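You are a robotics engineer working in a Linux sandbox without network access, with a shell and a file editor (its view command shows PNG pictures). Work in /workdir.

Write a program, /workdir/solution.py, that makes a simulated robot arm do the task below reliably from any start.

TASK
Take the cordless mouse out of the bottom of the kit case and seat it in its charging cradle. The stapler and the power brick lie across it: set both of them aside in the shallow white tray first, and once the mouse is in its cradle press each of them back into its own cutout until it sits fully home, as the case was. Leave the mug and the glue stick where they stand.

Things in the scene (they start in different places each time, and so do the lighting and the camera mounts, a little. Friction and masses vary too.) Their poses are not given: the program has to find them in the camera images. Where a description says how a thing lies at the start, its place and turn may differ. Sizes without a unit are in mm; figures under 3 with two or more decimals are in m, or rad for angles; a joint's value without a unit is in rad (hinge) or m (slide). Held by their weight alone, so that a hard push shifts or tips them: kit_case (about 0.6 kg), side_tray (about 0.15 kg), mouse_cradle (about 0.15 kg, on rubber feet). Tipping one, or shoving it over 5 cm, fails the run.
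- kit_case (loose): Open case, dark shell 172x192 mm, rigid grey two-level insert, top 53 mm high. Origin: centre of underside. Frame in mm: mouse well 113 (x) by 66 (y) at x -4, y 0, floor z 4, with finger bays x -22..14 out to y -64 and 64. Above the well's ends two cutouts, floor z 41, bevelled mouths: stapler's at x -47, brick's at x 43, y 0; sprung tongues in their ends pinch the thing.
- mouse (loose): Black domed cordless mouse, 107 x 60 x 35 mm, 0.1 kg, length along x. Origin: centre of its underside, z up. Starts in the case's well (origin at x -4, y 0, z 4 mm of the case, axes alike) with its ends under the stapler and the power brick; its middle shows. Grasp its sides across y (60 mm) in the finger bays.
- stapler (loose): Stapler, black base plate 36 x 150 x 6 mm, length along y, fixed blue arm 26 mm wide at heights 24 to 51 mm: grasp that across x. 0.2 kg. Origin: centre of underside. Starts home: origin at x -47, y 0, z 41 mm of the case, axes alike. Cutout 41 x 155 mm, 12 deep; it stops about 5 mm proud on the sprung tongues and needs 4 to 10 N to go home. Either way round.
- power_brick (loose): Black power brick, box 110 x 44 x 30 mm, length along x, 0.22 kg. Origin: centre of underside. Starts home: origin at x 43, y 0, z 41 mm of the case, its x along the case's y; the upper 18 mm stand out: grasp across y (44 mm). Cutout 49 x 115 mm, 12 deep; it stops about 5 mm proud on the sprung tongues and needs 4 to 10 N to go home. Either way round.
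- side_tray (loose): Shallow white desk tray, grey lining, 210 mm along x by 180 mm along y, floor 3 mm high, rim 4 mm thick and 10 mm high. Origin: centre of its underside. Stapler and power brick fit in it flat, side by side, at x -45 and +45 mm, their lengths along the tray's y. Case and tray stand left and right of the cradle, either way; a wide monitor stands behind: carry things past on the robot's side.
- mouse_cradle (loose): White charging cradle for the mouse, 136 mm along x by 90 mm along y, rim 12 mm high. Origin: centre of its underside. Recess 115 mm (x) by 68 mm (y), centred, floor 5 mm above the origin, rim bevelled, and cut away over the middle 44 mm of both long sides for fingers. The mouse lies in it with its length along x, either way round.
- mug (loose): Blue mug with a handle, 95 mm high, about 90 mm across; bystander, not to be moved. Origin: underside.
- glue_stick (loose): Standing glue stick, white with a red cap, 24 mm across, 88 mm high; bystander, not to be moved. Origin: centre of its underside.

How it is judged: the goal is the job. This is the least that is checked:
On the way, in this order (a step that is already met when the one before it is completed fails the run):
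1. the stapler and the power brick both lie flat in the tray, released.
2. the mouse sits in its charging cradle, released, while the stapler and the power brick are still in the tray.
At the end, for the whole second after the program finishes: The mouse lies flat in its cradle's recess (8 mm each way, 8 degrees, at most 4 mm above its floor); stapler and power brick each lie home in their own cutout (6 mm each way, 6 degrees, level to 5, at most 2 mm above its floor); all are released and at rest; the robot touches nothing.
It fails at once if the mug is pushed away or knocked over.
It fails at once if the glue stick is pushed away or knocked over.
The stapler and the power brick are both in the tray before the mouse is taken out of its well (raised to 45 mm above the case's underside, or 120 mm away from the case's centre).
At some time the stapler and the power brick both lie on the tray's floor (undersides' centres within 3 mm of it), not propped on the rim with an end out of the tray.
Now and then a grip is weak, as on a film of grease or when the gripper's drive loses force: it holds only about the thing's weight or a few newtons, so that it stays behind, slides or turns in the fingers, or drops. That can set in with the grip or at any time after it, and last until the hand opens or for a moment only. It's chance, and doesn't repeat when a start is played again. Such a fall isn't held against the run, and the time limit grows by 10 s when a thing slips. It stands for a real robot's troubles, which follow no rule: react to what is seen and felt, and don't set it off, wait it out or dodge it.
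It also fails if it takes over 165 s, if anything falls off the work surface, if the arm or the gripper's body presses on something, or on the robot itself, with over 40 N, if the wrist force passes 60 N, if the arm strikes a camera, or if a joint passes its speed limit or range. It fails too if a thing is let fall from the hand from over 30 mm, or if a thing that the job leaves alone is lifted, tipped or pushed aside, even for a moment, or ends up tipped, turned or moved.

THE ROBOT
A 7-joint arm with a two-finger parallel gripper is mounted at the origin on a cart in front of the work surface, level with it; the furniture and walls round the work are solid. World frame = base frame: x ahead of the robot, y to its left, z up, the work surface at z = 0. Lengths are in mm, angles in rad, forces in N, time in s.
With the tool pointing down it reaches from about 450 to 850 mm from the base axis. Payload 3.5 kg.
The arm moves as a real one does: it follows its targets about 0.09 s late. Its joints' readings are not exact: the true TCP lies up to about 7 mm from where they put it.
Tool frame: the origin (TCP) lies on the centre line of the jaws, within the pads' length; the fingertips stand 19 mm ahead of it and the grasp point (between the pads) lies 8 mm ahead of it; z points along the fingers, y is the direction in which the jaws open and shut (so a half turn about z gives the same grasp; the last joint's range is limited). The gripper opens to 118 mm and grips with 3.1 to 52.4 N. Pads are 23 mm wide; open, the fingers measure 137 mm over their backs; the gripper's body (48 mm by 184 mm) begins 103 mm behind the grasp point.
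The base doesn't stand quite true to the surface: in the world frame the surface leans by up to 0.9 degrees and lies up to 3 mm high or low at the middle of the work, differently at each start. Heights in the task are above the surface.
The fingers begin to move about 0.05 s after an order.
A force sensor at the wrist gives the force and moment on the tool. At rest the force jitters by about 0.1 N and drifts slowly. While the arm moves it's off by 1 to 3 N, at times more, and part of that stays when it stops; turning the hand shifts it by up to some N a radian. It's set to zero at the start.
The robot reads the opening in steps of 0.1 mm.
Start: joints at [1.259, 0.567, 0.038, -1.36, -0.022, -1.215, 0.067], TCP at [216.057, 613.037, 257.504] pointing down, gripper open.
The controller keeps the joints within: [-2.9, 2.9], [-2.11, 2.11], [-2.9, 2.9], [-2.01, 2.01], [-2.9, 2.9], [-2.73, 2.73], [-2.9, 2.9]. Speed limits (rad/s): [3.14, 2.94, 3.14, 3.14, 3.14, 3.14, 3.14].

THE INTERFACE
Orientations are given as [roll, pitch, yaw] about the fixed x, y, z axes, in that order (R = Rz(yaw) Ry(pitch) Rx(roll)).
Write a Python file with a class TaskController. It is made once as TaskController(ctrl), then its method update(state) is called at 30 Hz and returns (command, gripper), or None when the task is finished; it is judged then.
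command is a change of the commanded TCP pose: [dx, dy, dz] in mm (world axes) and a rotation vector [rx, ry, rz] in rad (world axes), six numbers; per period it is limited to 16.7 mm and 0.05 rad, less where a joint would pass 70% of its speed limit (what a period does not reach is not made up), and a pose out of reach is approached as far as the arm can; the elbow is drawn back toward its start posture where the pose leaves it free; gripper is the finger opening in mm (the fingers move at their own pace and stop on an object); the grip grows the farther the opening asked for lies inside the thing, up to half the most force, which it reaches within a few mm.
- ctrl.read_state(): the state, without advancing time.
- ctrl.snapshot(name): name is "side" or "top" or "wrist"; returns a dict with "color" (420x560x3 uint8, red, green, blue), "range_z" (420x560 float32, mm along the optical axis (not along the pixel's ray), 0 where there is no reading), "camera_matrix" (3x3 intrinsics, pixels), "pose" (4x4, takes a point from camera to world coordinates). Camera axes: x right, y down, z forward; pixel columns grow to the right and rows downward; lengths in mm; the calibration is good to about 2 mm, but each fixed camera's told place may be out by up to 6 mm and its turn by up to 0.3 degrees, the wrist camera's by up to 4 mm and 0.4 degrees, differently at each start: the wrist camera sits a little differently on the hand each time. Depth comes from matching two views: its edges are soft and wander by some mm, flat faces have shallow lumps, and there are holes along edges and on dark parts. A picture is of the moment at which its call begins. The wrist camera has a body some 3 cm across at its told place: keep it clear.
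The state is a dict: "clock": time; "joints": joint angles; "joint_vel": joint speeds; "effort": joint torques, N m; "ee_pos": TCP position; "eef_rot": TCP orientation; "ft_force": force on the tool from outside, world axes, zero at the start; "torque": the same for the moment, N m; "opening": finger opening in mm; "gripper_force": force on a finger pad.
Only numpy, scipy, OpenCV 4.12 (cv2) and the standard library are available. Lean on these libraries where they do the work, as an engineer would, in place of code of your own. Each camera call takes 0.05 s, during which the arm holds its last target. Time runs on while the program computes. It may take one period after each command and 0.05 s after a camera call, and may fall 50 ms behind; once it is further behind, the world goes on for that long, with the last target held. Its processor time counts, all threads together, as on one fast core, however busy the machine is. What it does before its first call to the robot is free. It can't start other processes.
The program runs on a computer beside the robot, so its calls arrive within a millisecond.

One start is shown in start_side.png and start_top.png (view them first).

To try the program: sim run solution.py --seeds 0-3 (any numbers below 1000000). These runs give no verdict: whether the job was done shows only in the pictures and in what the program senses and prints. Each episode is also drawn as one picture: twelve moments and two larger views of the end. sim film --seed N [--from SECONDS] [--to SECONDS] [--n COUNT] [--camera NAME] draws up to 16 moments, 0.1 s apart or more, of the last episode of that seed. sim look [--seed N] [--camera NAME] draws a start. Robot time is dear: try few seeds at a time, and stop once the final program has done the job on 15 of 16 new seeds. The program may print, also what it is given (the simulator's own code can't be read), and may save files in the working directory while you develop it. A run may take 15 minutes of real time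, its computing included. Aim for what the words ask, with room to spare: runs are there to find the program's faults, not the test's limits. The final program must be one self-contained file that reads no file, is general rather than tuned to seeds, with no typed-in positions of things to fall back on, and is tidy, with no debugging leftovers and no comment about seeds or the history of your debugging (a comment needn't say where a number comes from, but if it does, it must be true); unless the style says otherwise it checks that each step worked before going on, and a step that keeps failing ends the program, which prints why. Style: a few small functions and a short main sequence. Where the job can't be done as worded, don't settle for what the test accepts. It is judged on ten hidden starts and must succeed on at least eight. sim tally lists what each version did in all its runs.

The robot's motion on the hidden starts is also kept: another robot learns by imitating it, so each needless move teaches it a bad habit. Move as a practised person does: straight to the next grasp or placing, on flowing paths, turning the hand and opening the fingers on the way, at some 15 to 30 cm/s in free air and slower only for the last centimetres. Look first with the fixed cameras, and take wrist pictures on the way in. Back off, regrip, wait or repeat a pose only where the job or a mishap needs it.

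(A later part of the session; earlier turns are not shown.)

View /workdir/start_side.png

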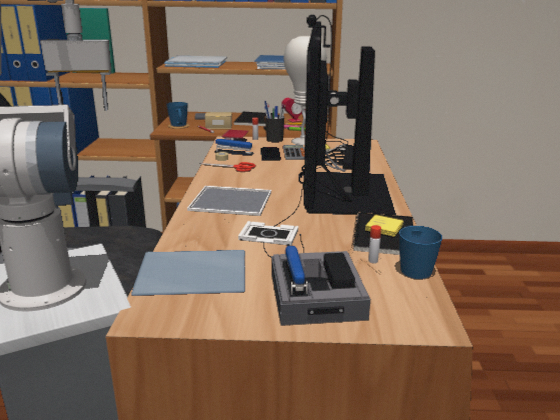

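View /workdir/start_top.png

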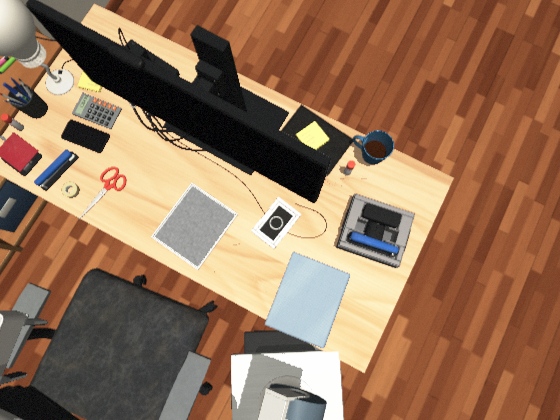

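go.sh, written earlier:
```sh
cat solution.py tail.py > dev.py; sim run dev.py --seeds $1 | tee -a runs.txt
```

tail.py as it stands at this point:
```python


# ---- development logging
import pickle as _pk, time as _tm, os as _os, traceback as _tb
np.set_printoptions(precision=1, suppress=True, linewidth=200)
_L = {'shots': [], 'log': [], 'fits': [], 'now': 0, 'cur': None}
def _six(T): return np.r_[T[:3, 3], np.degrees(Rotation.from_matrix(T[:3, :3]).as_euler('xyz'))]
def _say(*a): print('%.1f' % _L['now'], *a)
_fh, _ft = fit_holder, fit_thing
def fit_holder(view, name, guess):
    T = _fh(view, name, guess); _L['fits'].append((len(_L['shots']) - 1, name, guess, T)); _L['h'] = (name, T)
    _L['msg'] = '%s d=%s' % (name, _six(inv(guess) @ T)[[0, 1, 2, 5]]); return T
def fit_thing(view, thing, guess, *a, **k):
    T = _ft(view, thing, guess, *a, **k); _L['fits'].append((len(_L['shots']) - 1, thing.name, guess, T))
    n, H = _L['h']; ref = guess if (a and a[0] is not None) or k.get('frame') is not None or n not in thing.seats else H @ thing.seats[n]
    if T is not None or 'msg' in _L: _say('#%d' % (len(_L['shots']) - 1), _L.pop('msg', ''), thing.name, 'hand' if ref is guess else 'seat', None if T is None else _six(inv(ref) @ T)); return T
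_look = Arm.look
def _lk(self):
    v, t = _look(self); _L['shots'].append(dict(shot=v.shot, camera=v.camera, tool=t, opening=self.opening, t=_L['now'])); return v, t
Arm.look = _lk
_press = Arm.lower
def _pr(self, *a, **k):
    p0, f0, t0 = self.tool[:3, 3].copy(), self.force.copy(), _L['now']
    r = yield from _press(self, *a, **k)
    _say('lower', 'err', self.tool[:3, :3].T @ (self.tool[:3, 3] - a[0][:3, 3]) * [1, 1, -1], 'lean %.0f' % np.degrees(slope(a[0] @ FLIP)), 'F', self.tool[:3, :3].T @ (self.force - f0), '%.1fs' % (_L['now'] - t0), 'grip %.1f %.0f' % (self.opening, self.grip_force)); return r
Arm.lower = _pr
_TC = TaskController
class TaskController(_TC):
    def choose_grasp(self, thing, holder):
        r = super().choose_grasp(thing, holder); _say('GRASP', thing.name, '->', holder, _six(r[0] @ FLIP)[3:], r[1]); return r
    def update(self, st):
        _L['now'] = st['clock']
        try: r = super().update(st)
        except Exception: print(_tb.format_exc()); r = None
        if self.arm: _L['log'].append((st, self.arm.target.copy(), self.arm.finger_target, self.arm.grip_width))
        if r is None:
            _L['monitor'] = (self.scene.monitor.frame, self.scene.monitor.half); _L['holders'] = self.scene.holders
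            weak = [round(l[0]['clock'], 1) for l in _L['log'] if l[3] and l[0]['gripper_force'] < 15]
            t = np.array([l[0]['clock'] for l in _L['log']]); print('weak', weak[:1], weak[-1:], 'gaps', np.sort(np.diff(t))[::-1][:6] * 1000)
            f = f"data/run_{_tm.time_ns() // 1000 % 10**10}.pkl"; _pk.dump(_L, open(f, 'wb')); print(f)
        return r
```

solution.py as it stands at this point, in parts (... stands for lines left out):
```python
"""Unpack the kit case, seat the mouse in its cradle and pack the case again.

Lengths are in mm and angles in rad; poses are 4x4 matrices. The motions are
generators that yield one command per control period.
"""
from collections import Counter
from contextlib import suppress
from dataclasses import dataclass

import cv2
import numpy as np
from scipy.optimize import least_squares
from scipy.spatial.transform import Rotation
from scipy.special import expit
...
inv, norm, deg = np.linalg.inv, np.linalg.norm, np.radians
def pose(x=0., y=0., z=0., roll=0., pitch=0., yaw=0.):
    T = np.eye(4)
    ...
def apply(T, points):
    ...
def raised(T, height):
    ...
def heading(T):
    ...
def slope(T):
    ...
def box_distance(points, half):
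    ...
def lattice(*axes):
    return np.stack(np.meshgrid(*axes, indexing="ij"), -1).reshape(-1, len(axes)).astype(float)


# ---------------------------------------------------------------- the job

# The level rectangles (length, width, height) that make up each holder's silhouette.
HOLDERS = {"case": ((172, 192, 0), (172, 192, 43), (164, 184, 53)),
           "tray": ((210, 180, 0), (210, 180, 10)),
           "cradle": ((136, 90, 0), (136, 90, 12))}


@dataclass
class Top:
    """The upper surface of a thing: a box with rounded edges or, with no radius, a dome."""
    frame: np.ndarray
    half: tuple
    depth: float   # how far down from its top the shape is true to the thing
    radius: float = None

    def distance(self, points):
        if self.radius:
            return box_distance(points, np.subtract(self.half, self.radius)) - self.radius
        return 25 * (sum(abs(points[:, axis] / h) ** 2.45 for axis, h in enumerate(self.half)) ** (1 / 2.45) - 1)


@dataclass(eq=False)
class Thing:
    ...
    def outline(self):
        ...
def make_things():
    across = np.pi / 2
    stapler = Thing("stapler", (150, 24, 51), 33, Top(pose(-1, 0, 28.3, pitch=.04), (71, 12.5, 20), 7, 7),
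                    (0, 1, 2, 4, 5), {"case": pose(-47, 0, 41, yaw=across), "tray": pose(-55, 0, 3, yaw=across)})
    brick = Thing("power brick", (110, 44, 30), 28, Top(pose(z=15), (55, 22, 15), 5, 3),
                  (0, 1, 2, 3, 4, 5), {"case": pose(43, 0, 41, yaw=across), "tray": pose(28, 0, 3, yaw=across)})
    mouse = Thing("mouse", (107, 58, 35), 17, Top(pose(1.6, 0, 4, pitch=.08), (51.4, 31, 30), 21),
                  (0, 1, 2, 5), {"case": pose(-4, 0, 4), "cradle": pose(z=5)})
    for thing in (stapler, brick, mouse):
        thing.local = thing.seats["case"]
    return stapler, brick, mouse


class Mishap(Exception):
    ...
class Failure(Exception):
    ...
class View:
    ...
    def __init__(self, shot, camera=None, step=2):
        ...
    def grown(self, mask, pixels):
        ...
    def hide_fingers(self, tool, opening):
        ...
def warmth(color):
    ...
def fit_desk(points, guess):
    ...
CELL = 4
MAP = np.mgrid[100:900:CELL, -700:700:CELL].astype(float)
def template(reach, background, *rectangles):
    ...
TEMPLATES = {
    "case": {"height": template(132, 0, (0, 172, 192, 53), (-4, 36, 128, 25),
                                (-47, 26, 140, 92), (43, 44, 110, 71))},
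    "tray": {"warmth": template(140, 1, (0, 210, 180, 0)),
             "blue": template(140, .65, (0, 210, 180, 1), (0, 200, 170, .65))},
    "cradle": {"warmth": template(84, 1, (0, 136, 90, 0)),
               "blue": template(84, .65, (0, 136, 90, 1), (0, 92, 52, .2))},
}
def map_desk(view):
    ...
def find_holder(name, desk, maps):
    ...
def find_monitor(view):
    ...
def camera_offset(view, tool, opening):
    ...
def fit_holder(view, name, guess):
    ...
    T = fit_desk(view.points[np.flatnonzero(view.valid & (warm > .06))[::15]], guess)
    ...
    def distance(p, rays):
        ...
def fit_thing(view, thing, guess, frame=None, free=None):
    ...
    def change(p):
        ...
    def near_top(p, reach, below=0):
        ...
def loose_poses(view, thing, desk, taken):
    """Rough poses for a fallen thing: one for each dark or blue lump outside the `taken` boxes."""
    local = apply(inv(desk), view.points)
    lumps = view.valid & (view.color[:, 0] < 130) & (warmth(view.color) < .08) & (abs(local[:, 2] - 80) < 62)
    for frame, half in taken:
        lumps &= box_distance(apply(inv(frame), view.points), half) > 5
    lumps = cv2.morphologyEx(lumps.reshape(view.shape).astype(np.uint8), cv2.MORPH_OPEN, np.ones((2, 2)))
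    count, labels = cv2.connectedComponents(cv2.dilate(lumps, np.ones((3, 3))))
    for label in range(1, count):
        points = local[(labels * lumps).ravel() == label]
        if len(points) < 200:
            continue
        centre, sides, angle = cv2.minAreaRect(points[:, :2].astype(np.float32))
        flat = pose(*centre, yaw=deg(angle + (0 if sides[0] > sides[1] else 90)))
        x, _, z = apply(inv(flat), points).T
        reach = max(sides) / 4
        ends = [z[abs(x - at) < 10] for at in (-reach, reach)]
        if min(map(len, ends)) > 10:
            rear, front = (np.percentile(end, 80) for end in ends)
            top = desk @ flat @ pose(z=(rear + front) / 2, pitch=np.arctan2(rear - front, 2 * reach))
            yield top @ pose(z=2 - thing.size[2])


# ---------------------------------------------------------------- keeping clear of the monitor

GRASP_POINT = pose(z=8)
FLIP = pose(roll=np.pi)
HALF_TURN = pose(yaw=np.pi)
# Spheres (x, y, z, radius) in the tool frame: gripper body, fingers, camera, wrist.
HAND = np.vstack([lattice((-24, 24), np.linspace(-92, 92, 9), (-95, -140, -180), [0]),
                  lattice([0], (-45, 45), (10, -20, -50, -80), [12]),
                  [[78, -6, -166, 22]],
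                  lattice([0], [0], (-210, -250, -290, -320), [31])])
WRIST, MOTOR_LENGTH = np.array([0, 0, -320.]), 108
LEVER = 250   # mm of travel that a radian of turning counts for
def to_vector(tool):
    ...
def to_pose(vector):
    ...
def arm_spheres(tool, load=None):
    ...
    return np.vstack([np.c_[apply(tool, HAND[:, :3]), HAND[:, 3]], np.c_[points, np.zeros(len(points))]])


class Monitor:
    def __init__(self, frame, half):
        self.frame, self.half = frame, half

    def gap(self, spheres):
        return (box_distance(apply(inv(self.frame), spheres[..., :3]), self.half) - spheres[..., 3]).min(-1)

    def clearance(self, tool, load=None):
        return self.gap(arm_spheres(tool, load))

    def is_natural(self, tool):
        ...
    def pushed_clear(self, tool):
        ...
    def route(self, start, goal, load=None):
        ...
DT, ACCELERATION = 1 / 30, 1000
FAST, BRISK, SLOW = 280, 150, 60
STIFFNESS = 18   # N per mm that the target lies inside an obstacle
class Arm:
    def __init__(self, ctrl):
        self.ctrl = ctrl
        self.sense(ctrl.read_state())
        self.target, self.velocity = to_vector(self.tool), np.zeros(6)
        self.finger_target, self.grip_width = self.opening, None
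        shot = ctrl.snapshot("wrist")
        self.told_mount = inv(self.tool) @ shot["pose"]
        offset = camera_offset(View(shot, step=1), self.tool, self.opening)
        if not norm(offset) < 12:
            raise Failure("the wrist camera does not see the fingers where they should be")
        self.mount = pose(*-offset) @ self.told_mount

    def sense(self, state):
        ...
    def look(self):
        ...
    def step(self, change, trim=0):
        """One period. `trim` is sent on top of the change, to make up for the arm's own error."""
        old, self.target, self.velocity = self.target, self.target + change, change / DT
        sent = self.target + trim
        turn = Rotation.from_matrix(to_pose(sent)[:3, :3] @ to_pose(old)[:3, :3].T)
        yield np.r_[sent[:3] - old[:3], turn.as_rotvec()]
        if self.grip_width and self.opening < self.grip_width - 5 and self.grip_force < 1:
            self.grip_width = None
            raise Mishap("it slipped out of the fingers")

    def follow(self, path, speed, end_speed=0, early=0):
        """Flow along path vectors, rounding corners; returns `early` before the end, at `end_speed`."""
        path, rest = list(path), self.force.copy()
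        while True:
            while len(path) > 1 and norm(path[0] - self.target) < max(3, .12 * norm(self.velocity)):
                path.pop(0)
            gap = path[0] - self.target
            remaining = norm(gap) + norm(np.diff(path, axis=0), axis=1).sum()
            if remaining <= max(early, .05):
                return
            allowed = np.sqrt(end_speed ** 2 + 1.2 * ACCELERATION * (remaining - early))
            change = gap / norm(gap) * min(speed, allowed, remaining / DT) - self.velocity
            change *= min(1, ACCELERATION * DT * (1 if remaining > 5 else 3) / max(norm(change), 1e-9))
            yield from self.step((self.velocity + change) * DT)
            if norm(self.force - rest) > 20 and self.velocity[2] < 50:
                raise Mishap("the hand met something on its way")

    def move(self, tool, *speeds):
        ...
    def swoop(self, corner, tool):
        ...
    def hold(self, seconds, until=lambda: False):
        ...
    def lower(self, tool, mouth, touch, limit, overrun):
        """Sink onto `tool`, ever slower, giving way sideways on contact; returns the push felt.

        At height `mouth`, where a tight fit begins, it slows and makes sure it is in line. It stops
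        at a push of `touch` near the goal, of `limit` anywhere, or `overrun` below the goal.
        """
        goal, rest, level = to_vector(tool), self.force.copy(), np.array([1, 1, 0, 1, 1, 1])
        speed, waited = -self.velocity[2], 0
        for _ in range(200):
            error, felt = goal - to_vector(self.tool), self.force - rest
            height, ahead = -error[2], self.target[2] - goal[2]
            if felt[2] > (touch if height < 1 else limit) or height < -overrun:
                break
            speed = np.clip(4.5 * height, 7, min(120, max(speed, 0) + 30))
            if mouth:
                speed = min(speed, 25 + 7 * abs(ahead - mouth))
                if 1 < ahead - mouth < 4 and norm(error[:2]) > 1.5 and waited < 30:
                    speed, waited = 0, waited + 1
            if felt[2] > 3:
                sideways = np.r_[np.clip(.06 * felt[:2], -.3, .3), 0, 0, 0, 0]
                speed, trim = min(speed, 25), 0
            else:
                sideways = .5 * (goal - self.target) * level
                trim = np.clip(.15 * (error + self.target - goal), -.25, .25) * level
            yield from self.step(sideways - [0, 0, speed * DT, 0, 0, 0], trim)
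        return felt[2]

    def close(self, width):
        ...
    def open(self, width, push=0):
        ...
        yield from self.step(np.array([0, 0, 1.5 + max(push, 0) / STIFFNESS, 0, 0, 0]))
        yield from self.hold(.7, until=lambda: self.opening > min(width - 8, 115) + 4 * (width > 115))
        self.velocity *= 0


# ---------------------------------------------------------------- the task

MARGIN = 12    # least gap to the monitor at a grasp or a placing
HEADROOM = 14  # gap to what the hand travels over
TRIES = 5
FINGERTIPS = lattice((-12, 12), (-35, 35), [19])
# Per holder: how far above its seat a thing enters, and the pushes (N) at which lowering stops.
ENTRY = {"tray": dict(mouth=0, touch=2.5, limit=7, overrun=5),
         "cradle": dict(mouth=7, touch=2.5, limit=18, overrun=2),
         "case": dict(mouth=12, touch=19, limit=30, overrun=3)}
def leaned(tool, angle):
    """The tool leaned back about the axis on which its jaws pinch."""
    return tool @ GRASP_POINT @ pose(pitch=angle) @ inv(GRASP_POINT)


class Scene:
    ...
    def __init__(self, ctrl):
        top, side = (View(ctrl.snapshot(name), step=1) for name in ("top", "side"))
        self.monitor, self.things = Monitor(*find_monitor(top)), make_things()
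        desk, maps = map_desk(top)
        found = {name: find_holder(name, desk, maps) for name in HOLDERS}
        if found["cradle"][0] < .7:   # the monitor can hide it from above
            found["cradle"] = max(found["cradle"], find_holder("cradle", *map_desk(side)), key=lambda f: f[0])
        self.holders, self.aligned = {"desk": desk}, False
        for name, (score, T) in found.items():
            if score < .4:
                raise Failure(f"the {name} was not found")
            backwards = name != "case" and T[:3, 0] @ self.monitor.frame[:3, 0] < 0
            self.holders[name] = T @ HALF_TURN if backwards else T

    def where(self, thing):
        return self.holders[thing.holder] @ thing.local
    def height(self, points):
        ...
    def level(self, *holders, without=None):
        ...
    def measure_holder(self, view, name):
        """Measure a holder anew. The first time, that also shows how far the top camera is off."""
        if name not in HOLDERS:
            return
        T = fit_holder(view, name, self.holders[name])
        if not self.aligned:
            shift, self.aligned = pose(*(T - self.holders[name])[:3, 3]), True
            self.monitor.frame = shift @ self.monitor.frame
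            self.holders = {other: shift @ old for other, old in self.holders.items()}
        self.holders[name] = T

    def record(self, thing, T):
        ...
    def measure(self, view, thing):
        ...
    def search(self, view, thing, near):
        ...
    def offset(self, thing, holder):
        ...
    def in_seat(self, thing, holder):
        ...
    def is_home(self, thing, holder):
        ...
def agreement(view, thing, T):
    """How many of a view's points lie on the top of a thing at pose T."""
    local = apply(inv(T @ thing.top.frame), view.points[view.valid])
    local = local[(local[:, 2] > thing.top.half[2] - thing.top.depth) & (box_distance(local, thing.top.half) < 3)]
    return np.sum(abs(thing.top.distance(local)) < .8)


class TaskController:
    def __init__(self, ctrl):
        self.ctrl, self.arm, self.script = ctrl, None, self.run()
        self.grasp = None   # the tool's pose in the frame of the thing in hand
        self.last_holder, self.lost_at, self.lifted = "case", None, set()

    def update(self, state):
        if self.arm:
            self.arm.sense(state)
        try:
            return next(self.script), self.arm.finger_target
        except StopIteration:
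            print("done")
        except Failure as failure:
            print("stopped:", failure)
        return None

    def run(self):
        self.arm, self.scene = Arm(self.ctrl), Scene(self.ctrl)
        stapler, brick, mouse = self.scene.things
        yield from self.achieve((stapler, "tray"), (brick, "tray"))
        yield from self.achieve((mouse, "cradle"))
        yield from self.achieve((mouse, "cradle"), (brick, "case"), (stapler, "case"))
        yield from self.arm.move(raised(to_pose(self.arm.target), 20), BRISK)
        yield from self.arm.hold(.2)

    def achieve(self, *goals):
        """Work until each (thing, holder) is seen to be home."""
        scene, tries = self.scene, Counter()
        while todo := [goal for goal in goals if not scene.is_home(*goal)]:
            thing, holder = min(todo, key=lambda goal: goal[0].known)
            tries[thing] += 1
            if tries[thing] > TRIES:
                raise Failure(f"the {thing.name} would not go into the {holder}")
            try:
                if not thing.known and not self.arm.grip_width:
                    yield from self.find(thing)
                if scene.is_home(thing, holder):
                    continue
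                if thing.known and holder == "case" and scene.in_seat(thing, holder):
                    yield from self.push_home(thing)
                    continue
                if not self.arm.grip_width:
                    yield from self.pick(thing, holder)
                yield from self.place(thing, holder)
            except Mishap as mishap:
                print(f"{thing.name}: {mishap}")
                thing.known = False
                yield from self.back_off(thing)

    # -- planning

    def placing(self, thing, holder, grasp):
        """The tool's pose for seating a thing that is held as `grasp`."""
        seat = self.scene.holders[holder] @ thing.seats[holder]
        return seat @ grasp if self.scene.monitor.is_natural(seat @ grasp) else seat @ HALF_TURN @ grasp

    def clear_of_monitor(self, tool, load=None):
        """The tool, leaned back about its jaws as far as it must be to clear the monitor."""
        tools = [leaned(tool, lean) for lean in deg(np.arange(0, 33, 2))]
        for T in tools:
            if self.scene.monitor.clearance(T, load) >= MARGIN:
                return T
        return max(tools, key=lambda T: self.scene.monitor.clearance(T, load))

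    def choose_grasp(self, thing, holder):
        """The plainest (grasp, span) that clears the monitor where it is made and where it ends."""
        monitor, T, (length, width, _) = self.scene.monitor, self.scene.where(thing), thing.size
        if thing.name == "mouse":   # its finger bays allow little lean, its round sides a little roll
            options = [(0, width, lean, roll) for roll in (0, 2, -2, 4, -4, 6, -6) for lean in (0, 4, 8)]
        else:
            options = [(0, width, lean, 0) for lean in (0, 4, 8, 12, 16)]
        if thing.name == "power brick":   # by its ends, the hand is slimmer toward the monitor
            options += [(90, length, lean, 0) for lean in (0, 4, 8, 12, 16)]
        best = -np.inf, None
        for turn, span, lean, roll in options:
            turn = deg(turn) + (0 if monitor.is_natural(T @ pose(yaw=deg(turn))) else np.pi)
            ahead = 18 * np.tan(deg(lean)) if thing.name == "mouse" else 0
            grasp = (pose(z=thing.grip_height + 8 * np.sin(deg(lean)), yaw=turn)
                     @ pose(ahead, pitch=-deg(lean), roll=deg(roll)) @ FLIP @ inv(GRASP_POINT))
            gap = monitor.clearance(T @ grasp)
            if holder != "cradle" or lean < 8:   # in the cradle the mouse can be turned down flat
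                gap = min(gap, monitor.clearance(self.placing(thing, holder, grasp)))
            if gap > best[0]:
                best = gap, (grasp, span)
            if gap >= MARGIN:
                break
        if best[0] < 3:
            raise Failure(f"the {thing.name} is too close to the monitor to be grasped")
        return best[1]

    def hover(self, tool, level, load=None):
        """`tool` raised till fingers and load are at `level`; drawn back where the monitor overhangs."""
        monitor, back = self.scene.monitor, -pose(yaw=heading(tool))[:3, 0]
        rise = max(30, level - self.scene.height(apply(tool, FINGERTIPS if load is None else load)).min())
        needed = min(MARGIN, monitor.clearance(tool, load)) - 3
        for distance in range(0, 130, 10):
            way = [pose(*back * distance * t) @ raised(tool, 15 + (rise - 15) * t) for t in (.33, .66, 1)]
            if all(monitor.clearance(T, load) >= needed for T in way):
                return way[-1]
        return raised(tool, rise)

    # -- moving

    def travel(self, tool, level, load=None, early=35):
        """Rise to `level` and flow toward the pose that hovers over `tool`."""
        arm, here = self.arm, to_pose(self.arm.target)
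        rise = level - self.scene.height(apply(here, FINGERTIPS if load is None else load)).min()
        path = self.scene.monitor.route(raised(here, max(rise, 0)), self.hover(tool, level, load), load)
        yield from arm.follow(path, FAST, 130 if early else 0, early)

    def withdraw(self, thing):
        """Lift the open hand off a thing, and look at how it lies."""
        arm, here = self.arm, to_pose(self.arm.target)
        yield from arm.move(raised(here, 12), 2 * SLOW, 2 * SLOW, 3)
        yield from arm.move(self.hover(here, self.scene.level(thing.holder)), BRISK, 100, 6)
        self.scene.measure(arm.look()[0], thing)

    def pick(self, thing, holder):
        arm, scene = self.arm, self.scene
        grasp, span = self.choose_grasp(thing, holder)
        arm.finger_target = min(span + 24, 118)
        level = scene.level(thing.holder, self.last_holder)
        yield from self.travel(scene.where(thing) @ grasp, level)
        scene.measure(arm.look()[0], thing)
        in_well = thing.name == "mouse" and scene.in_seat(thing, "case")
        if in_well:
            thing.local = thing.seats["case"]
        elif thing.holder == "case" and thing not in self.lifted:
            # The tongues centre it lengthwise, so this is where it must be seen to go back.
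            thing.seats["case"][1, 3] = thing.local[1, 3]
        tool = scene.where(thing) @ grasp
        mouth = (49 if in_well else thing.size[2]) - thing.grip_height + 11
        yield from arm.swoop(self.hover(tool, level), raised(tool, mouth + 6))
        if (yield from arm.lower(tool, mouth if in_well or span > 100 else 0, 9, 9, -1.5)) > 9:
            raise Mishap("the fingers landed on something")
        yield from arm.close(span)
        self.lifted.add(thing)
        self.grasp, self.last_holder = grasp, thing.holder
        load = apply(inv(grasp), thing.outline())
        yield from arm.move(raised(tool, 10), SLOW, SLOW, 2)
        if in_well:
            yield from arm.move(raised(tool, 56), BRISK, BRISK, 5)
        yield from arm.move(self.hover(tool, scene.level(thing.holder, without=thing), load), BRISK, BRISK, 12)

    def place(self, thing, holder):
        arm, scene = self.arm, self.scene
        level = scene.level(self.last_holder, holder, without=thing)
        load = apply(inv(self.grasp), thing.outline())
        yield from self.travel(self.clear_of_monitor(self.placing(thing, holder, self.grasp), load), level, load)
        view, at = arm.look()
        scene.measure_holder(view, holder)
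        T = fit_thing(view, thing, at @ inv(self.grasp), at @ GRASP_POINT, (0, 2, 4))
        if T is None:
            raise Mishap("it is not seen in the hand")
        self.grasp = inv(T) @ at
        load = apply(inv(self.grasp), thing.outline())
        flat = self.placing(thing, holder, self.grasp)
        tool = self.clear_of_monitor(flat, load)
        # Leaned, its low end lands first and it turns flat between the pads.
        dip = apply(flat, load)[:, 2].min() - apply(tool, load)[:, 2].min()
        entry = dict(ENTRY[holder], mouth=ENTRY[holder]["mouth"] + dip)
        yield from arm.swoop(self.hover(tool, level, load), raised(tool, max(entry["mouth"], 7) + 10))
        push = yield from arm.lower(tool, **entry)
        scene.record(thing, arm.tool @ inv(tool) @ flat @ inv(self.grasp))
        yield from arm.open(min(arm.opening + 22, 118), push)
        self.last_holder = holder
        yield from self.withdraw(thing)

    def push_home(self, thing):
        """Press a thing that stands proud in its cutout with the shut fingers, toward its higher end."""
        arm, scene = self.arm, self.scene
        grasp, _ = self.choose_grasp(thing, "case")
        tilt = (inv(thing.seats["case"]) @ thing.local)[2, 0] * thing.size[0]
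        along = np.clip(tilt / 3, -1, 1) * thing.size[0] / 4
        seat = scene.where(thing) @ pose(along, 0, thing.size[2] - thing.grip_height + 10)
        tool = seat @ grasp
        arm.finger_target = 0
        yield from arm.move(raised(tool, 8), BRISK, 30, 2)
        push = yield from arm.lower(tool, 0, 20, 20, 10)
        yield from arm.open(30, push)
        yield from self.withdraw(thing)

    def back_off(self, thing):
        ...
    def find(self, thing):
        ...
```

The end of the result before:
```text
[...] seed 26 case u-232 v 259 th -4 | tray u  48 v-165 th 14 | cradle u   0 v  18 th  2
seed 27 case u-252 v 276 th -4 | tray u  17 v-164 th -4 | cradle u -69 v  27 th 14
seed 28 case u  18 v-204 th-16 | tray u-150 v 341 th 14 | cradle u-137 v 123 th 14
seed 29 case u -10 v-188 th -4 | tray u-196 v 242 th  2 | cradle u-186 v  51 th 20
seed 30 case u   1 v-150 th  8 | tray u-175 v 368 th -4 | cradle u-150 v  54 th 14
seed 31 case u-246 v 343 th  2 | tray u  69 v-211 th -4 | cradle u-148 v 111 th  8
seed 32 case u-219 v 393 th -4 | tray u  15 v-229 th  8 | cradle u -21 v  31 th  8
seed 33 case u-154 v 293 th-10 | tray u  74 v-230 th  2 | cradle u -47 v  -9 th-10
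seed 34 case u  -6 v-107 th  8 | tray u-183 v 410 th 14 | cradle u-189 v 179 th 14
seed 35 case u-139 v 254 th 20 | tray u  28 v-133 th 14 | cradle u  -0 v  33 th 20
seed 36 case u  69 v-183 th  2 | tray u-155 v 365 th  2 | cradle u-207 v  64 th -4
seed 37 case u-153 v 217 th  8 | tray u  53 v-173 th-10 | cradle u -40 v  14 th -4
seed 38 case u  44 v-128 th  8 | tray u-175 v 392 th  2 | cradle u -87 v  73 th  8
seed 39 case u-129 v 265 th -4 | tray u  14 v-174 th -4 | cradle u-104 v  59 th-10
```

```bash
cd /workdir; python3 - <<'E'
s=open('solution.py').read()
def rep(a,b):
    global s
    assert s.count(a)==1,(s.count(a),a)
    s=s.replace(a,b)
rep('''    radius: float = None

    def distance(self, points):
        if self.radius:
''','''    radius: float = None
    taper: float = 0   # share by which it widens from its middle to its front end

    def distance(self, points):
        if self.taper:
            points = points.copy()
            points[:, 1] /= 1 + self.taper * points[:, 0] / self.half[0]
        if self.radius:
''')
rep("Top(pose(-1, 0, 28.3, pitch=.04), (71, 12.5, 20), 7, 7)","Top(pose(-.7, 0, 28.4, pitch=.043), (69.3, 11.3, 20), 7, 7.3, .11)")
rep("[[78, -6, -166, 22]]","[[78, -6, -166, 18]]")
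rep("MARGIN = 12 ","MARGIN = 10 ")
rep("GRASP_POINT = pose(z=8)\n","GRASP_POINT = pose(z=8)\nPINCH = pose(z=15)   # about here a held thing pivots between the pads\n")
rep("tool @ GRASP_POINT @ pose(pitch=angle) @ inv(GRASP_POINT)","tool @ PINCH @ pose(pitch=angle) @ inv(PINCH)")
rep("ahead = 18 * np.tan(deg(lean)) if","ahead = 28 * np.tan(deg(lean)) - 2 if")
rep('''            if holder != "cradle" or lean < 8:   # in the cradle the mouse can be turned down flat''','''            if holder != "cradle":   # there the mouse can be turned down flat from any lean''')
rep('''        if thing.name == "mouse":   # its finger bays allow little lean, its round sides a little roll
            options = [(0, width, lean, roll) for roll in (0, 2, -2, 4, -4, 6, -6) for lean in (0, 4, 8)]
''','''        if thing.name == "mouse":   # its finger bays allow little lean, its round sides a little roll
            leans = range(0, 9 if thing.holder == "case" else 33, 4)
            options = [(0, width, lean, roll) for roll in (0, 2, -2, 4, -4, 6, -6) for lean in leans]
''')
rep("ahead = 28 * np.tan(deg(lean)) - 2 if","ahead = 28 * np.tan(deg(min(lean, 8))) - 2 if")
# hover
a=s.index("        needed = min(MARGIN, monitor.clearance(tool, load)) - 3");b=s.index("    # -- moving")
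s=s[:a]+'''        for distance in range(0, 140, 10):
            T = pose(*back * distance) @ raised(tool, rise)
            if monitor.clearance(T, load) >= MARGIN - 1:
                return T
        return raised(tool, rise)

'''+s[b:]
rep("drawn back where the monitor overhangs","and drawn back from the monitor")
rep('''    def withdraw(self, thing):
        """Lift the open hand off a thing, and look at how it lies."""
        arm, here = self.arm, to_pose(self.arm.target)
        yield from arm.move(raised(here, 12), 2 * SLOW, 2 * SLOW, 3)
        yield from arm.move(self.hover(here, self.scene.level(thing.holder)), BRISK, 100, 6)''','''    def withdraw(self, thing, tool):
        """Lift the open hand off a thing to hover over `tool`, and look at how the thing lies."""
        arm = self.arm
        yield from arm.move(raised(to_pose(arm.target), 12), 100, 100, 3)
        yield from arm.move(self.hover(tool, self.scene.level(thing.holder)), BRISK, 100, 6)''')
a=s.index("    def place(self");b=s.index("    def push_home")
s=s[:a]+'''    def aim(self, thing, holder):
        """Measure the holder and the thing in hand; returns the tool's pose for seating it flat."""
        view, tool = self.arm.look()
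        self.scene.measure_holder(view, holder)
        T = fit_thing(view, thing, tool @ inv(self.grasp), tool @ GRASP_POINT, (0, 2, 4))
        if T is None:
            raise Mishap("it is not seen in the hand")
        self.grasp = inv(T) @ tool
        return self.placing(thing, holder, self.grasp)

    def place(self, thing, holder):
        arm, scene = self.arm, self.scene
        level = scene.level(self.last_holder, holder, without=thing)
        yield from self.travel(self.placing(thing, holder, self.grasp), level, self.load(thing))
        flat, load = self.aim(thing, holder), self.load(thing)
        lean = self.extra_lean(flat, load)
        tool = leaned(flat, lean)
        # Leaned, its low end lands first and it then turns flat between the pads.
        dip = apply(flat, load)[:, 2].min() - apply(tool, load)[:, 2].min()
        entry = dict(ENTRY[holder], mouth=ENTRY[holder]["mouth"] + dip)
        yield from arm.swoop(self.hover(flat, level, load), raised(tool, max(entry["mouth"], 7) + 10))
        if lean > deg(9):   # the joints' errors change with so much lean
            flat = self.aim(thing, holder)
            tool = leaned(flat, lean)
        push = yield from arm.lower(tool, **entry)
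        scene.record(thing, arm.tool @ inv(tool) @ flat @ inv(self.grasp))
        yield from arm.open(min(arm.opening + 22, 118), push)
        self.last_holder = holder
        yield from self.withdraw(thing, flat)

'''+s[b:]
rep("        yield from arm.open(30, push)\n        yield from self.withdraw(thing)","        yield from arm.open(30, push)\n        yield from self.withdraw(thing, tool)")
a=s.index("    def clear_of_monitor");b=s.index("    def choose_grasp")
s=s[:a]+'''    def load(self, thing):
        """Points round the thing in hand, in the tool frame."""
        return apply(inv(self.grasp), thing.outline())

    def extra_lean(self, tool, load):
        """How far the tool must lean back about its jaws to clear the monitor."""
        gaps = {}
        for lean in deg(np.arange(0, 34, 1.5)):
            gaps[lean] = self.scene.monitor.clearance(leaned(tool, lean), load)
            if gaps[lean] >= MARGIN - 1:
                break
        return max(gaps, key=gaps.get)

'''+s[b:]
rep('''        load = apply(inv(grasp), thing.outline())
        yield from arm.move(raised(tool, 10)''','''        load = self.load(thing)
        yield from arm.move(raised(tool, 10)''')
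rep("9, 9, -1.5))","9, 9, -1.8))")
rep("speed = np.clip(4.5 * height, 7, min(120, max(speed, 0) + 30))","speed = np.clip(7 * (min(height, ahead) - 1), 5, min(120, max(speed, 0) + 30))")
rep('''                trim = np.clip(.15 * (error + self.target - goal), -.25, .25) * level''','''                most = .25 if speed else .6
                trim = np.clip(.15 * (error + self.target - goal), -most, most) * level''')
# drift
rep('''        self.finger_target, self.grip_width = self.opening, None
''','''        self.recent = deque([self.target], maxlen=4)   # the arm is about where the oldest one is
        self.finger_target, self.grip_width = self.opening, None
''')
rep("from collections import Counter","from collections import Counter, deque")
rep('''        sent = self.target + trim
''','''        self.recent.append(self.target)
        sent = self.target + trim
''')
rep('''            change = gap / norm(gap) * min(speed, allowed, remaining / DT) - self.velocity
''','''            # Near its limits the arm drops part of a command: ease off and send that part again.
            behind = self.recent[0] - to_vector(self.tool)
            lost = behind - np.clip(behind, -7, 7)
            allowed = min(allowed, speed * max(.3, 1 - norm(lost) / 12))
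            change = gap / norm(gap) * min(allowed, remaining / DT) - self.velocity
''')
rep("yield from self.step((self.velocity + change) * DT)","yield from self.step((self.velocity + change) * DT, np.clip(.2 * lost, -2, 2))")
rep('''        self.holders[name] = T

''','''        self.holders[name] = T
        self.monitor.measure(view)

''')
rep('''    def gap(self, spheres):''','''    def measure(self, view):
        """Correct the face's distance, if a wrist view shows enough of it."""
        local = apply(inv(self.frame), view.points[view.valid & (view.color[:, 0] < 90)])
        depth = local[box_distance(local[:, 1:], self.half[1:]) < -8, 0] + self.half[0]
        depth = depth[abs(depth) < 12]
        if len(depth) > 500:
            self.frame = self.frame @ pose(np.median(depth))

    def gap(self, spheres):''')
open('solution.py','w').write(s)
s=open('tail.py').read()
s=s.replace("_press = Arm","""_mm = Monitor.measure
def _m(self, v):
    f = self.frame; _mm(self, v)
    if f is not self.frame: _L['msg'] += ' mon %.1f' % (inv(f) @ self.frame)[0, 3]
Monitor.measure = _m
_press = Arm""").replace("'grip %.1f %.0f' % (self.opening, self.grip_force)","'grip %.1f %.0f' % (self.opening, self.grip_force), 'q36', (_L['log'][-1][0]['joints'][[2,5]]*100).round()")
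open('tail.py','w').write(s)
E
sh go.sh 7,12,24,15
```

```text
seed 7: ran (43.81 s, 0.23 s of it while the program computed)
  peaks (forces smoothed over 0.04 s; joint_speed as a share of its limit): {'wrist_N': 28.18, 'joint_speed': 0.48}
  printed:
    0.0 GRASP stapler -> tray [-0.  0.  0.] 24
    2.5 #0 case d=[ 1.4 -2.8  7.4  2.3] stapler seat [-0.2  0.5  0.4  0.   0.3  0. ]
    3.7 lower err [-0.3  0.   1.6] lean 1 F [-0.9 -0.1  0.4] 0.9s grip 48.0 0 q36 [ -9. -75.]
    6.2 #1 tray d=[-5.4 -0.3  0.3  1.4] stapler hand [ 1.1  0.  -1.2  0.  -0.4 -0. ]
    7.8 lower err [-0.  -0.2 -0.1] lean 1 F [ 1.9 -2.1 -6. ] 1.0s grip 23.4 26 q36 [ -8. -68.]
    8.3 #2 tray d=[ 0.9  0.5 -0.1  0. ] stapler seat [-1.   0.8  0.1  0.  -0.   0.1]
    8.3 GRASP power brick -> tray [  0.  -8. -90.] 110
    11.0 #3 case d=[-3.5 -3.2 -0.8  0.8] mon -2.3 power brick seat [ 1.2  0.3  0.1 -0.   0.  -0.3]
    12.4 lower err [0.1 0.7 1.8] lean 8 F [-0.5  0.3  1.5] 1.2s grip 118.0 0 q36 [-43. -72.]
    14.8 #4 tray d=[-1.5  0.9 -0.3 -0.1] power brick hand [-0.  -0.8 -0.6 -0.1  0.  -0. ]
    16.0 lower err [-1.3 -0.1  0.7] lean 8 F [-1.7 -0.9 -3.8] 0.7s grip 109.9 26 q36 [-14. -62.]
    16.5 #5 tray d=[ 0.  -0.1  0.3  0.1] power brick seat [-1.7  1.5 -0.1 -0.  -0.1 -0.1]
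    16.5 GRASP mouse -> cradle [-0.  0.  0.] 58
    18.6 #6 case d=[0.9 0.7 0.2 0.2] mouse seat [-0.4  0.3  0.2  0.   0.  -0.3]
    20.5 lower err [0.2 0.  1.8] lean 1 F [0.5 0.1 0.3] 1.6s grip 82.1 0 q36 [-19. -70.]
    22.1 #7 cradle d=[-1.5 -1.  -0.7 -2. ] mouse hand [0.7 0.  0.5 0.  0.2 0. ]
    23.2 #8 cradle d=[-0.3  1.1 -1.  -0.5] mon -0.4 mouse hand [-0.2 -0.   0.1 -0.  -0.3  0. ]
    24.2 lower err [ 2.9 -0.3  3. ] lean 27 F [  5.2   0.3 -18. ] 1.0s grip 57.8 26 q36 [-52.  -7.]
    25.6 #9 cradle d=[-0.6 -1.   0.   0.1] mouse seat [ 2.  -0.4  0.5  0.  -0.2 -0.7]
    25.6 GRASP power brick -> case [  0.  -8. -90.] 110
    27.0 #10 tray d=[-0.4  0.4 -0.5 -0.1] power brick seat [ 1.   2.  -0.   0.2  0.   0.2]
    28.2 lower err [-0.1  0.2  1.8] lean 8 F [ 0.3 -0.7 -1.3] 0.8s grip 118.0 0 q36 [-32. -67.]
    30.8 #11 case d=[-0.1  0.3  0.   0.1] mon 0.5 power brick hand [ 0.  -0.9 -0.9 -0.1  0.   0. ]
    32.6 lower err [-0.1  0.9  0.4] lean 8 F [ -2.9   3.9 -26.4] 1.5s grip 109.9 26 q36 [-33. -70.]
    32.9 #12 case d=[ 0.1  0.4  0.3 -0.3] mon 0.5 power brick seat [-1.3  0.1  0.2  0.1  0.1  0.1]
    32.9 GRASP stapler -> case [-0.  0.  0.] 24
    35.5 #13 tray d=[ 2.  -1.7  0.9 -0. ] stapler seat [-1.   1.2 -0.1  0.   0.1 -0. ]
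    36.7 lower err [ 0.6 -0.8  1.7] lean 1 F [-0.3  0.6  1. ] 0.8s grip 48.0 0 q36 [  5. -67.]
    39.4 #14 case d=[ 1.8 -1.9 -0.2  0.1] stapler hand [-0.2 -0.  -0.7  0.   0.1  0. ]
    41.5 lower err [0.9 0.1 0.4] lean 1 F [ -1.8  -3.4 -23. ] 1.8s grip 23.6 26 q36 [-12. -75.]
    42.0 #15 case d=[-0.5  0.6  0.4  0.2] stapler seat [ 0.3 -0.8  0.1  0.  -0.  -0.1]
    done
    weak [] [] gaps [408.3  83.4  83.4  83.4  83.4  83.3]
    data/run_9526667074.pkl
seed 12: ran (50.53 s, 0.38 s of it while the program computed)
  peaks (forces smoothed over 0.04 s; joint_speed as a share of its limit): {'wrist_N': 35.64, 'joint_speed': 0.33}
  printed:
    0.0 GRASP stapler -> tray [-0.  0.  0.] 24
    2.3 #0 case d=[ 2.1 -2.2  5.4  0.8] stapler seat [-0.3  0.5  0.5  0.  -0.  -0.3]
    3.5 lower err [ 0.5 -0.7  1.7] lean 1 F [-0.7  0.6 -0.2] 0.9s grip 48.0 0 q36 [-20. -61.]
    5.6 #1 tray d=[-0.5 -0.4  1.  -3.3] stapler hand [ 0.5  0.  -0.8  0.   0.1  0. ]
    7.0 lower err [-0.2 -0.2  0.6] lean 1 F [ 1.9 -0.2 -3.2] 0.9s grip 23.4 26 q36 [-22. -58.]
    7.5 #2 tray d=[0.5 0.5 0.2 0. ] stapler seat [-1.   0.7  0.3  0.   0.  -0.2]
    7.5 GRASP power brick -> tray [-0.  0.  0.] 44
    8.9 #3 case d=[-2.1 -4.6  0.2  0.1] power brick seat [ 0.9  0.1  0.4 -0.1 -0.1 -0.1]
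    10.0 lower err [-0.7 -0.2  1.6] lean 1 F [ 0.6 -0.4  0.2] 0.8s grip 68.0 0 q36 [-31. -68.]
    12.1 #4 tray d=[-0.2  0.1  0.   0. ] power brick hand [ 0.8  0.  -0.6  0.  -0.  -0. ]
    13.3 lower err [-0.4 -1.3  0.5] lean 1 F [  0.4  -4.2 -16.8] 0.7s grip 43.8 26 q36 [-18. -70.]
    13.8 #5 tray d=[ 0.5 -0.1  0.4  0. ] power brick seat [-0.7  1.8  0.2 -0.1 -0.1  0.4]
    13.8 GRASP mouse -> cradle [-0.  0.  0.] 58
    16.1 #6 case d=[-2.2 -1.3 -0.2 -0.6] mouse seat [-0.6 -0.6  0.2  0.   0.   0. ]
    17.7 lower err [-0.1  0.1  1.7] lean 1 F [ 0.4  1.2 -0.6] 1.3s grip 82.1 0 q36 [-58. -66.]
    19.1 #7 cradle d=[ 8.5 -3.7 -0.8 -1.8] mouse hand [-0.1 -0.  -0.6 -0.   0.6 -0. ]
    20.4 #8 cradle d=[-0.4  1.8 -0.4 -0.5] mouse hand [-1.5  0.   0.1  0.  -1.8 -0. ]
    21.5 lower err [3.6 0.7 3.2] lean 28 F [  5.1   0.2 -18.4] 1.1s grip 57.4 26 q36 [-61. -12.]
    22.9 #9 cradle d=[ 0.5 -1.7  0.8  0.1] mouse seat [ 4.  -1.2  0.6 -0.  -0.2 -1.2]
    22.9 GRASP power brick -> case [-0.  0.  0.] 44
    25.0 #10 tray d=[-0.1 -0.1 -0.2 -0.1] power brick seat [-1.   1.   0.   0.2 -0.1  0.8]
    26.1 lower err [-0.1 -0.9  1.6] lean 1 F [ 0.  -0.7 -0.3] 0.7s grip 68.0 0 q36 [ -9. -69.]
    28.4 #11 case d=[ 1.  -2.   0.2 -0. ] power brick hand [ 0.9 -0.  -0.3  0.   0.1 -0. ]
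    29.4 lower err [3.7 0.6 5.8] lean 1 F [  0.6  -4.  -37.5] 0.7s grip 43.8 26 q36 [-26. -67.]
    29.8 #12 case d=[-0.   1.4  0.2 -0.1] power brick seat [ 5.6 -0.3  6.4 -0.2 -6.4  0. ]
    29.8 GRASP power brick -> case [-0.  0.  0.] 44
    29.8 #13 case d=[-0.3 -0.  -0.   0.2] power brick seat [ 5.4 -0.6  6.4 -0.2 -6.4  0.3]
    30.9 lower err [-0.1 -0.3  1.8] lean 7 F [ 0.1  0.4 -0.2] 0.7s grip 68.0 0 q36 [-20. -57.]
    31.4 #14 case d=[-1.1  0.4 -0.1 -0.2] power brick hand [ 0.6 -0.  -1.1 -0.   0.  -0. ]
    32.6 lower err [3.5 2.7 5.8] lean 1 F [  0.3  -3.3 -35.4] 0.8s grip 43.8 26 q36 [-26. -67.]
    33.0 #15 case d=[ 0.2 -0.   0.1  0.3] power brick seat [ 5.8 -2.9  6.4 -0.2 -6.4  0. ]
    33.0 GRASP power brick -> case [-0.  0.  0.] 44
    33.0 #16 case d=[-0.1  0.1 -0.1  0.1] power brick seat [ 5.9 -2.9  6.4  0.1 -6.3 -0.5]
    34.1 lower err [-0.  -0.4  1.7] lean 7 F [ 1.1  0.2 -0. ] 0.7s grip 68.0 0 q36 [-21. -58.]
    34.6 #17 case d=[-0.1  0.4  0.   0.1] power brick hand [ 0.5  0.  -1.   0.  -0.2  0. ]
    36.1 lower err [2.2 2.7 4.9] lean 1 F [ -1.2  -3.8 -35.6] 1.0s grip 43.8 26 q36 [-26. -68.]
    36.5 #18 case d=[0.4 0.9 0.  0.5] power brick seat [ 3.  -2.6  5.8 -0.1 -5.9 -0.3]
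    36.5 GRASP power brick -> case [-0.  0.  0.] 44
    36.5 #19 case d=[-0.3  0.1 -0.  -0. ] power brick seat [ 3.  -2.5  5.8 -0.  -5.8 -0.5]
    37.5 lower err [-0.5 -0.   1.8] lean 6 F [0.8 0.4 0.8] 0.7s grip 68.0 0 q36 [-21. -58.]
    38.0 #20 case d=[-0.3  0.2  0.  -0. ] power brick hand [ 0.3  0.  -7.1 -0.   0.5 -0. ]
    power brick: it slipped out of the fingers
    39.5 #21 case d=[ 0.  -0.7 -0.2  0.1] stapler seat None
    39.5 #21  mouse seat [ 226.7 -111.     1.7    0.2   -0.3   -7.1]
    39.5 #21  power brick seat [-0.8  1.9  3.4 -1.1 -2.8  0.2]
    39.5 #21  power brick seat [-1.   1.   3.4 -0.9 -2.8 -0.9]
    39.5 #21  power brick seat [  -0.8    1.9    3.4    1.1    2.8 -179.8]
    39.5 #21  power brick seat [ -1.    1.    3.4   0.9   2.8 179.1]
    39.5 #21  power brick seat [-1.   1.   3.4 -0.9 -2.8 -0.9]
    39.5 #21  power brick seat [-1.   1.   3.4 -0.9 -2.8 -1. ]
    39.5 #21  power brick seat [ -1.    1.    3.4   0.9   2.8 179.1]
    39.5 #21  power brick seat [ -1.    1.    3.4   0.9   2.8 179. ]
    39.5 GRASP power brick -> case [-0.  0.  0.] 44
    41.5 lower err [-0.9  0.  -2.3] lean 3 F [ -0.3  -3.3 -20.8] 1.4s grip 0.4 10 q36 [-22. -65.]
    42.0 #22 case d=[-13.3   0.4   0.2   1.8] power brick seat [-2.4  1.7  0.3 -0.1 -0.  -1.5]
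    42.0 GRASP stapler -> case [-0.  0.  0.] 24
    43.4 #23 tray d=[-0.6 -0.3 -0.4  0.1] stapler seat [-0.6  0.6  0.1  0.  -0.1  0.1]
    44.5 lower err [-0.2 -0.4  1.7] lean 1 F [-0.4  1.  -0.8] 0.8s grip 48.0 0 q36 [-24. -59.]
    46.8 #24 case d=[ 0.7 -0.4 -0.4  0.1] stapler hand [ 0.7  0.  -0.5 -0.   0.1  0. ]
    48.2 lower err [-0.3 -1.8  0.5] lean 1 F [ -0.1  -3.5 -20.9] 1.1s grip 23.4 26 q36 [-35. -61.]
    48.7 #25 case d=[-0.4 -0.3 -0.1  0.1] stapler seat [ 0.   1.6  0.5  0.1  0.  -0.1]
    done
    weak [37.9] [38.0] gaps [425.  216.7 133.4 133.3 133.3  83.4]
    data/run_9549480283.pkl
seed 24: ran (45.38 s, 0.26 s of it while the program computed)
  peaks (forces smoothed over 0.04 s; joint_speed as a share of its limit): {'wrist_N': 17.71, 'joint_speed': 0.69}
  printed:
    0.0 GRASP stapler -> tray [-0.  0.  0.] 24
    2.3 #0 case d=[16.  -1.5 -1.1  0.3] stapler seat [-0.4  0.5  0.1 -0.   0.4 -0.8]
    3.7 lower err [-0.3 -0.   1.6] lean 1 F [-1.1  0.1  0.5] 0.9s grip 48.0 0 q36 [ -4. -82.]
    6.2 #1 tray d=[-6.6 -6.1 -0.4  2. ] stapler hand [ 0.7  0.  -0.8  0.  -0.3  0. ]
    7.7 lower err [-0.1 -0.1  0.8] lean 1 F [-0.3 -0.1 -2.5] 0.9s grip 23.4 26 q36 [-14. -57.]
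    8.2 #2 tray d=[ 1.5 -0.1 -0.1 -0. ] stapler seat [-0.5  1.3 -0.1  0.  -0.   0.8]
    8.2 GRASP power brick -> tray [  0.  -8. -90.] 110
    10.7 #3 case d=[-2.6 -3.2 -0.4  0.2] mon -6.3 power brick seat [ 0.9  0.  -0.2 -0.3  0.1 -0.3]
    12.3 lower err [-0.1  0.6  1.3] lean 9 F [-1.7  0.8  0. ] 1.4s grip 118.0 0 q36 [-32. -76.]
    14.9 #4 tray d=[-0.6  1.8 -0.   0.3] power brick hand [ 0.  -0.8  1.1  0.1  0.   0. ]
    16.4 lower err [-0.4  0.5  0.1] lean 9 F [-1.9 -1.1 -7.2] 1.0s grip 109.9 26 q36 [-23. -49.]
    16.8 #5 tray d=[-0.  -0.2 -0.1 -0.2] power brick seat [ 1.2  0.4 -0.1 -0.3  0.1  0.1]
    16.8 GRASP mouse -> cradle [-0.  0.  0.] 58
    19.0 #6 case d=[ 0.7 -0.2  0.2  0.1] mouse seat [-0.5  0.1  0.  -0.   0.   0.2]
    20.9 lower err [ 0.1 -0.   1.6] lean 1 F [-0.9  1.5 -0.5] 1.6s grip 82.1 0 q36 [-15. -77.]
    22.9 #7 cradle d=[-13.6   8.3   9.2  -2.3] mouse hand [-0.1  0.   0.   0.   0.5  0. ]
    24.1 #8 cradle d=[ 0.1  1.8 -1.1 -0.4] mon -0.8 mouse hand [ 0.2 -0.   0.2  0.  -0.7  0. ]
    25.6 lower err [1.9 0.4 3. ] lean 29 F [  7.2  -1.2 -16.9] 1.5s grip 57.5 26 q36 [-85. -58.]
    27.0 #9 cradle d=[-1.8 -1.3 -0.1 -0.2] mouse seat [ 1.8 -1.   0.5  0.  -0.2 -1.4]
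    27.0 GRASP power brick -> case [  0.  -8. -90.] 110
    28.2 #10 tray d=[-1.1  0.9 -0.7  0.3] power brick seat [-2.3  0.8 -0.1 -0.2 -0.2  0.2]
    29.6 lower err [0.2 0.  1.8] lean 9 F [-1.2  0.5  0.1] 0.9s grip 118.0 0 q36 [-60. -65.]
    32.3 #11 case d=[-0.7  0.7 -0.3  0. ] mon 0.6 power brick hand [ 0.  -1.4 -0.8  0.   0.  -0. ]
    34.8 lower err [ 0.5  0.8 -0. ] lean 9 F [  0.7   1.4 -19.8] 2.1s grip 109.7 26 q36 [-28. -75.]
    35.2 #12 case d=[0.3 0.2 0.2 0.1] mon 0.6 power brick seat [-1.9 -0.4  0.1  0.5  0.   0.1]
    35.2 GRASP stapler -> case [-0.  0.  0.] 24
    37.6 #13 tray d=[ 1.2 -2.6  1.1 -0.3] stapler seat [ 0.2  1.1 -0.2  0.   0.   0.4]
    38.8 lower err [ 0.3 -1.4  1.7] lean 1 F [ 0.6 -0.9  0.5] 0.8s grip 48.0 0 q36 [ -1. -55.]
    41.5 #14 case d=[ 1.  -1.5  0.4 -0. ] stapler hand [-0.2 -0.  -0.9 -0.  -0.   0. ]
    43.1 lower err [ 0.1 -0.1 -0.3] lean 1 F [ -0.7  -3.4 -21. ] 1.2s grip 23.4 26 q36 [ -5. -82.]
    43.6 #15 case d=[-0.1  0.4 -0.1  0.2] stapler seat [-0.1 -0.2  0.   0.2  0.1 -0.3]
    done
    weak [] [] gaps [441.7  83.4  83.4  83.4  83.4  83.4]
    data/run_9531528130.pkl
seed 15: ran (55.93 s, 0.22 s of it while the program computed)
  peaks (forces smoothed over 0.04 s; joint_speed as a share of its limit): {'wrist_N': 28.18, 'joint_speed': 0.36}
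  printed:
    0.0 GRASP stapler -> tray [-0. -8.  0.] 24
    3.6 #0 case d=[11.4 -2.9  0.6  1.9] mon -7.3 stapler seat [0.2 4.3 0.1 0.  0.4 0.1]
    4.7 lower err [ 0.5 -0.7  1.6] lean 8 F [ 0.4 -0.7  0.4] 0.7s grip 48.0 0 q36 [-20. -71.]
    7.4 #1 tray d=[-4.   3.1 -1.2  2.2] stapler hand [ 0.7  0.  -0.4 -0.  -0.4 -0. ]
    8.9 lower err [-0.1 -0.   0.5] lean 8 F [-1.5  0.4 -6.8] 0.9s grip 23.4 26 q36 [ -8. -65.]
    9.4 #2 tray d=[ 1.1 -1.2  0.3  0.1] stapler seat [ 1.1  0.8  0.1  0.  -0.2  0.2]
    9.4 GRASP power brick -> tray [-0. -4. -0.] 44
    12.1 #3 case d=[-1.1  0.8  0.4  0.1] power brick seat [-1.8  2.5 -0.1  0.1  0.  -0. ]
    12.9 lower err [0.8 0.4 1.2] lean 4 F [2.4 1.3 0.6] 0.6s grip 68.0 0 q36 [-13. -84.]
    15.9 #4 tray d=[ 0.1  2.  -0.1 -0. ] power brick hand [ 0.8  0.   1.  -0.  -0.1 -0. ]
    17.1 lower err [-1.2  0.4  0.6] lean 4 F [-2.1 -0.3 -6.3] 0.8s grip 43.8 26 q36 [ -5. -81.]
    17.7 #5 tray d=[ 0.1 -2.1  0.4 -0.3] power brick seat [ 0.7 -0.6  0.   0.1 -0.1 -0.7]
    17.7 GRASP mouse -> cradle [4. 0. 0.] 58
    20.6 #6 case d=[ 0.1  1.  -0.5  0. ] mouse seat [-4.2 -0.4  0.  -0.   0.   0.2]
    22.0 lower err [-0.6  0.5  1.8] lean 5 F [-0.3  0.6 -0.8] 1.1s grip 82.1 0 q36 [-24. -72.]
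    24.0 #7 cradle d=[-6.6  5.1 -1.2  1.9] mouse hand [-1.6 -0.1  1.2  0.   0.1  0. ]
    25.8 lower err [ 0.1 -0.3  0.3] lean 5 F [-1.3  0.6 -7.2] 1.2s grip 57.7 26 q36 [-19. -52.]
    26.3 #8 cradle d=[-0.3 -2.1 -0.1 -0.3] mouse seat [-0.2  2.9  0.5  0.  -0.   0.4]
    26.3 GRASP power brick -> case [-0. -4. -0.] 44
    28.1 #9 tray d=[ 0.5  1.2 -0.2  0.6] power brick seat [-1.2 -1.  -0.   0.2 -0.1  0.2]
    29.3 lower err [-0.1  0.2  1.7] lean 5 F [-0.6 -0.5 -1. ] 0.8s grip 68.0 0 q36 [ 13. -79.]
    32.5 #10 case d=[ 0.6 -0.6  0.5 -0.1] power brick hand [ 2.   0.  -0.3  0.   0.   0. ]
    33.4 lower err [ 2.3  3.4 10.7] lean 4 F [  2.4  -7.4 -30.7] 0.6s grip 43.8 26 q36 [-11. -85.]
    33.9 #11 case d=[-2.8 -0.3  0.2  0.1] power brick seat [  1.5  -8.6   6.8 -16.7  -0.9   0.5]
    33.9 GRASP power brick -> case [-0. -4. -0.] 44
    34.2 #12 case d=[0.8 0.2 0.1 0. ] power brick seat [  1.2  -7.6   6.8 -16.7  -1.1  -0.1]
    35.4 lower err [ 1.4 -0.6  1.6] lean 17 F [ 0.8 -0.  -0.2] 0.8s grip 68.0 0 q36 [-16. -38.]
    36.2 #13 case d=[-2.4 -0.1 -0.  -0.4] power brick hand [ 0.4  0.  -0.9 -0.  -0.1 -0. ]
    37.7 lower err [ 1.1  1.1 -0.3] lean 4 F [  0.9  -5.2 -21.3] 1.2s grip 43.8 26 q36 [ -1. -82.]
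    38.1 #14 case d=[ 0.6 -0.5 -0.1  0.1] power brick seat [ 0.8 -0.8 -0.1  0.1 -0.1  0.7]
    38.1 GRASP stapler -> case [-0. -8.  0.] 24
    40.7 #15 tray d=[-1.9  0.4 -0.3 -0.3] stapler seat [-1.4 -0.7  0.2  0.  -0.1  0.5]
    41.7 lower err [-0.8  0.9  1.9] lean 9 F [ 0.3  0.4 -1.5] 0.7s grip 48.0 0 q36 [ -8. -65.]
    44.6 #16 case d=[ 3.8 -1.2 -0.6 -0. ] stapler hand [ 2.6 -0.  -0.3  0.  -0.1  0. ]
    45.4 lower err [ 3.4  2.5 10.5] lean 8 F [  3.4  -8.2 -30.4] 0.5s grip 23.4 26 q36 [-18. -72.]
    46.0 #17 case d=[-3.2  1.2  0.2  0.4] stapler seat [-0.6  0.8  6.6 -0.3  0.1 -1.1]
    46.0 GRASP stapler -> case [-0. -8.  0.] 24
    47.6 lower err [-1.  -2.6 -3.1] lean 8 F [  2.5  -4.9 -23.2] 1.3s grip 0.4 10 q36 [-13. -74.]
    48.1 #18 case d=[ 2.1 -0.4 -0.  -0.1] stapler seat [-0.3  3.4  4.2 -0.3 -0.3 -1.1]
    48.1 GRASP stapler -> case [-0. -8.  0.] 24
    49.8 lower err [-1.   0.4 -1.2] lean 9 F [  2.1  -3.5 -21.3] 1.2s grip 0.4 9 q36 [ -8. -73.]
    50.2 #19 case d=[0.3 0.2 0.1 0.1] stapler seat [ 0.   3.5  4.1 -0.3 -0.3 -1.2]
    50.2 GRASP stapler -> case [-0. -8.  0.] 24
    51.9 lower err [-0.  -0.1 -1.4] lean 9 F [  2.6  -3.6 -21.3] 1.3s grip 0.4 10 q36 [ -6. -72.]
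    52.4 #20 case d=[0.8 0.  0.  0. ] stapler seat [-0.2  3.4  4.1 -0.3 -0.2 -1.2]
    52.4 GRASP stapler -> case [-0. -8.  0.] 24
    54.1 lower err [ 0.5 -0.3 -1.3] lean 8 F [  3.8  -4.1 -21.3] 1.3s grip 0.4 10 q36 [ -4. -72.]
    54.6 #21 case d=[ 0.9 -0.2 -0.   0.1] stapler seat [-0.2  3.3  4.2 -0.3 -0.2 -1.3]
    stopped: the stapler would not go into the case
    weak [] [] gaps [400.   83.4  83.4  83.4  83.4  83.4]
    data/run_9570382561.pkl
seed 7 drawn, picture: /workdir/pics/film_77_7.png
seed 12 drawn, picture: /workdir/pics/film_77_12.png
seed 15 drawn, picture: /workdir/pics/film_77_15.png
seed 24 drawn, picture: /workdir/pics/film_77_24.png
4 run
```

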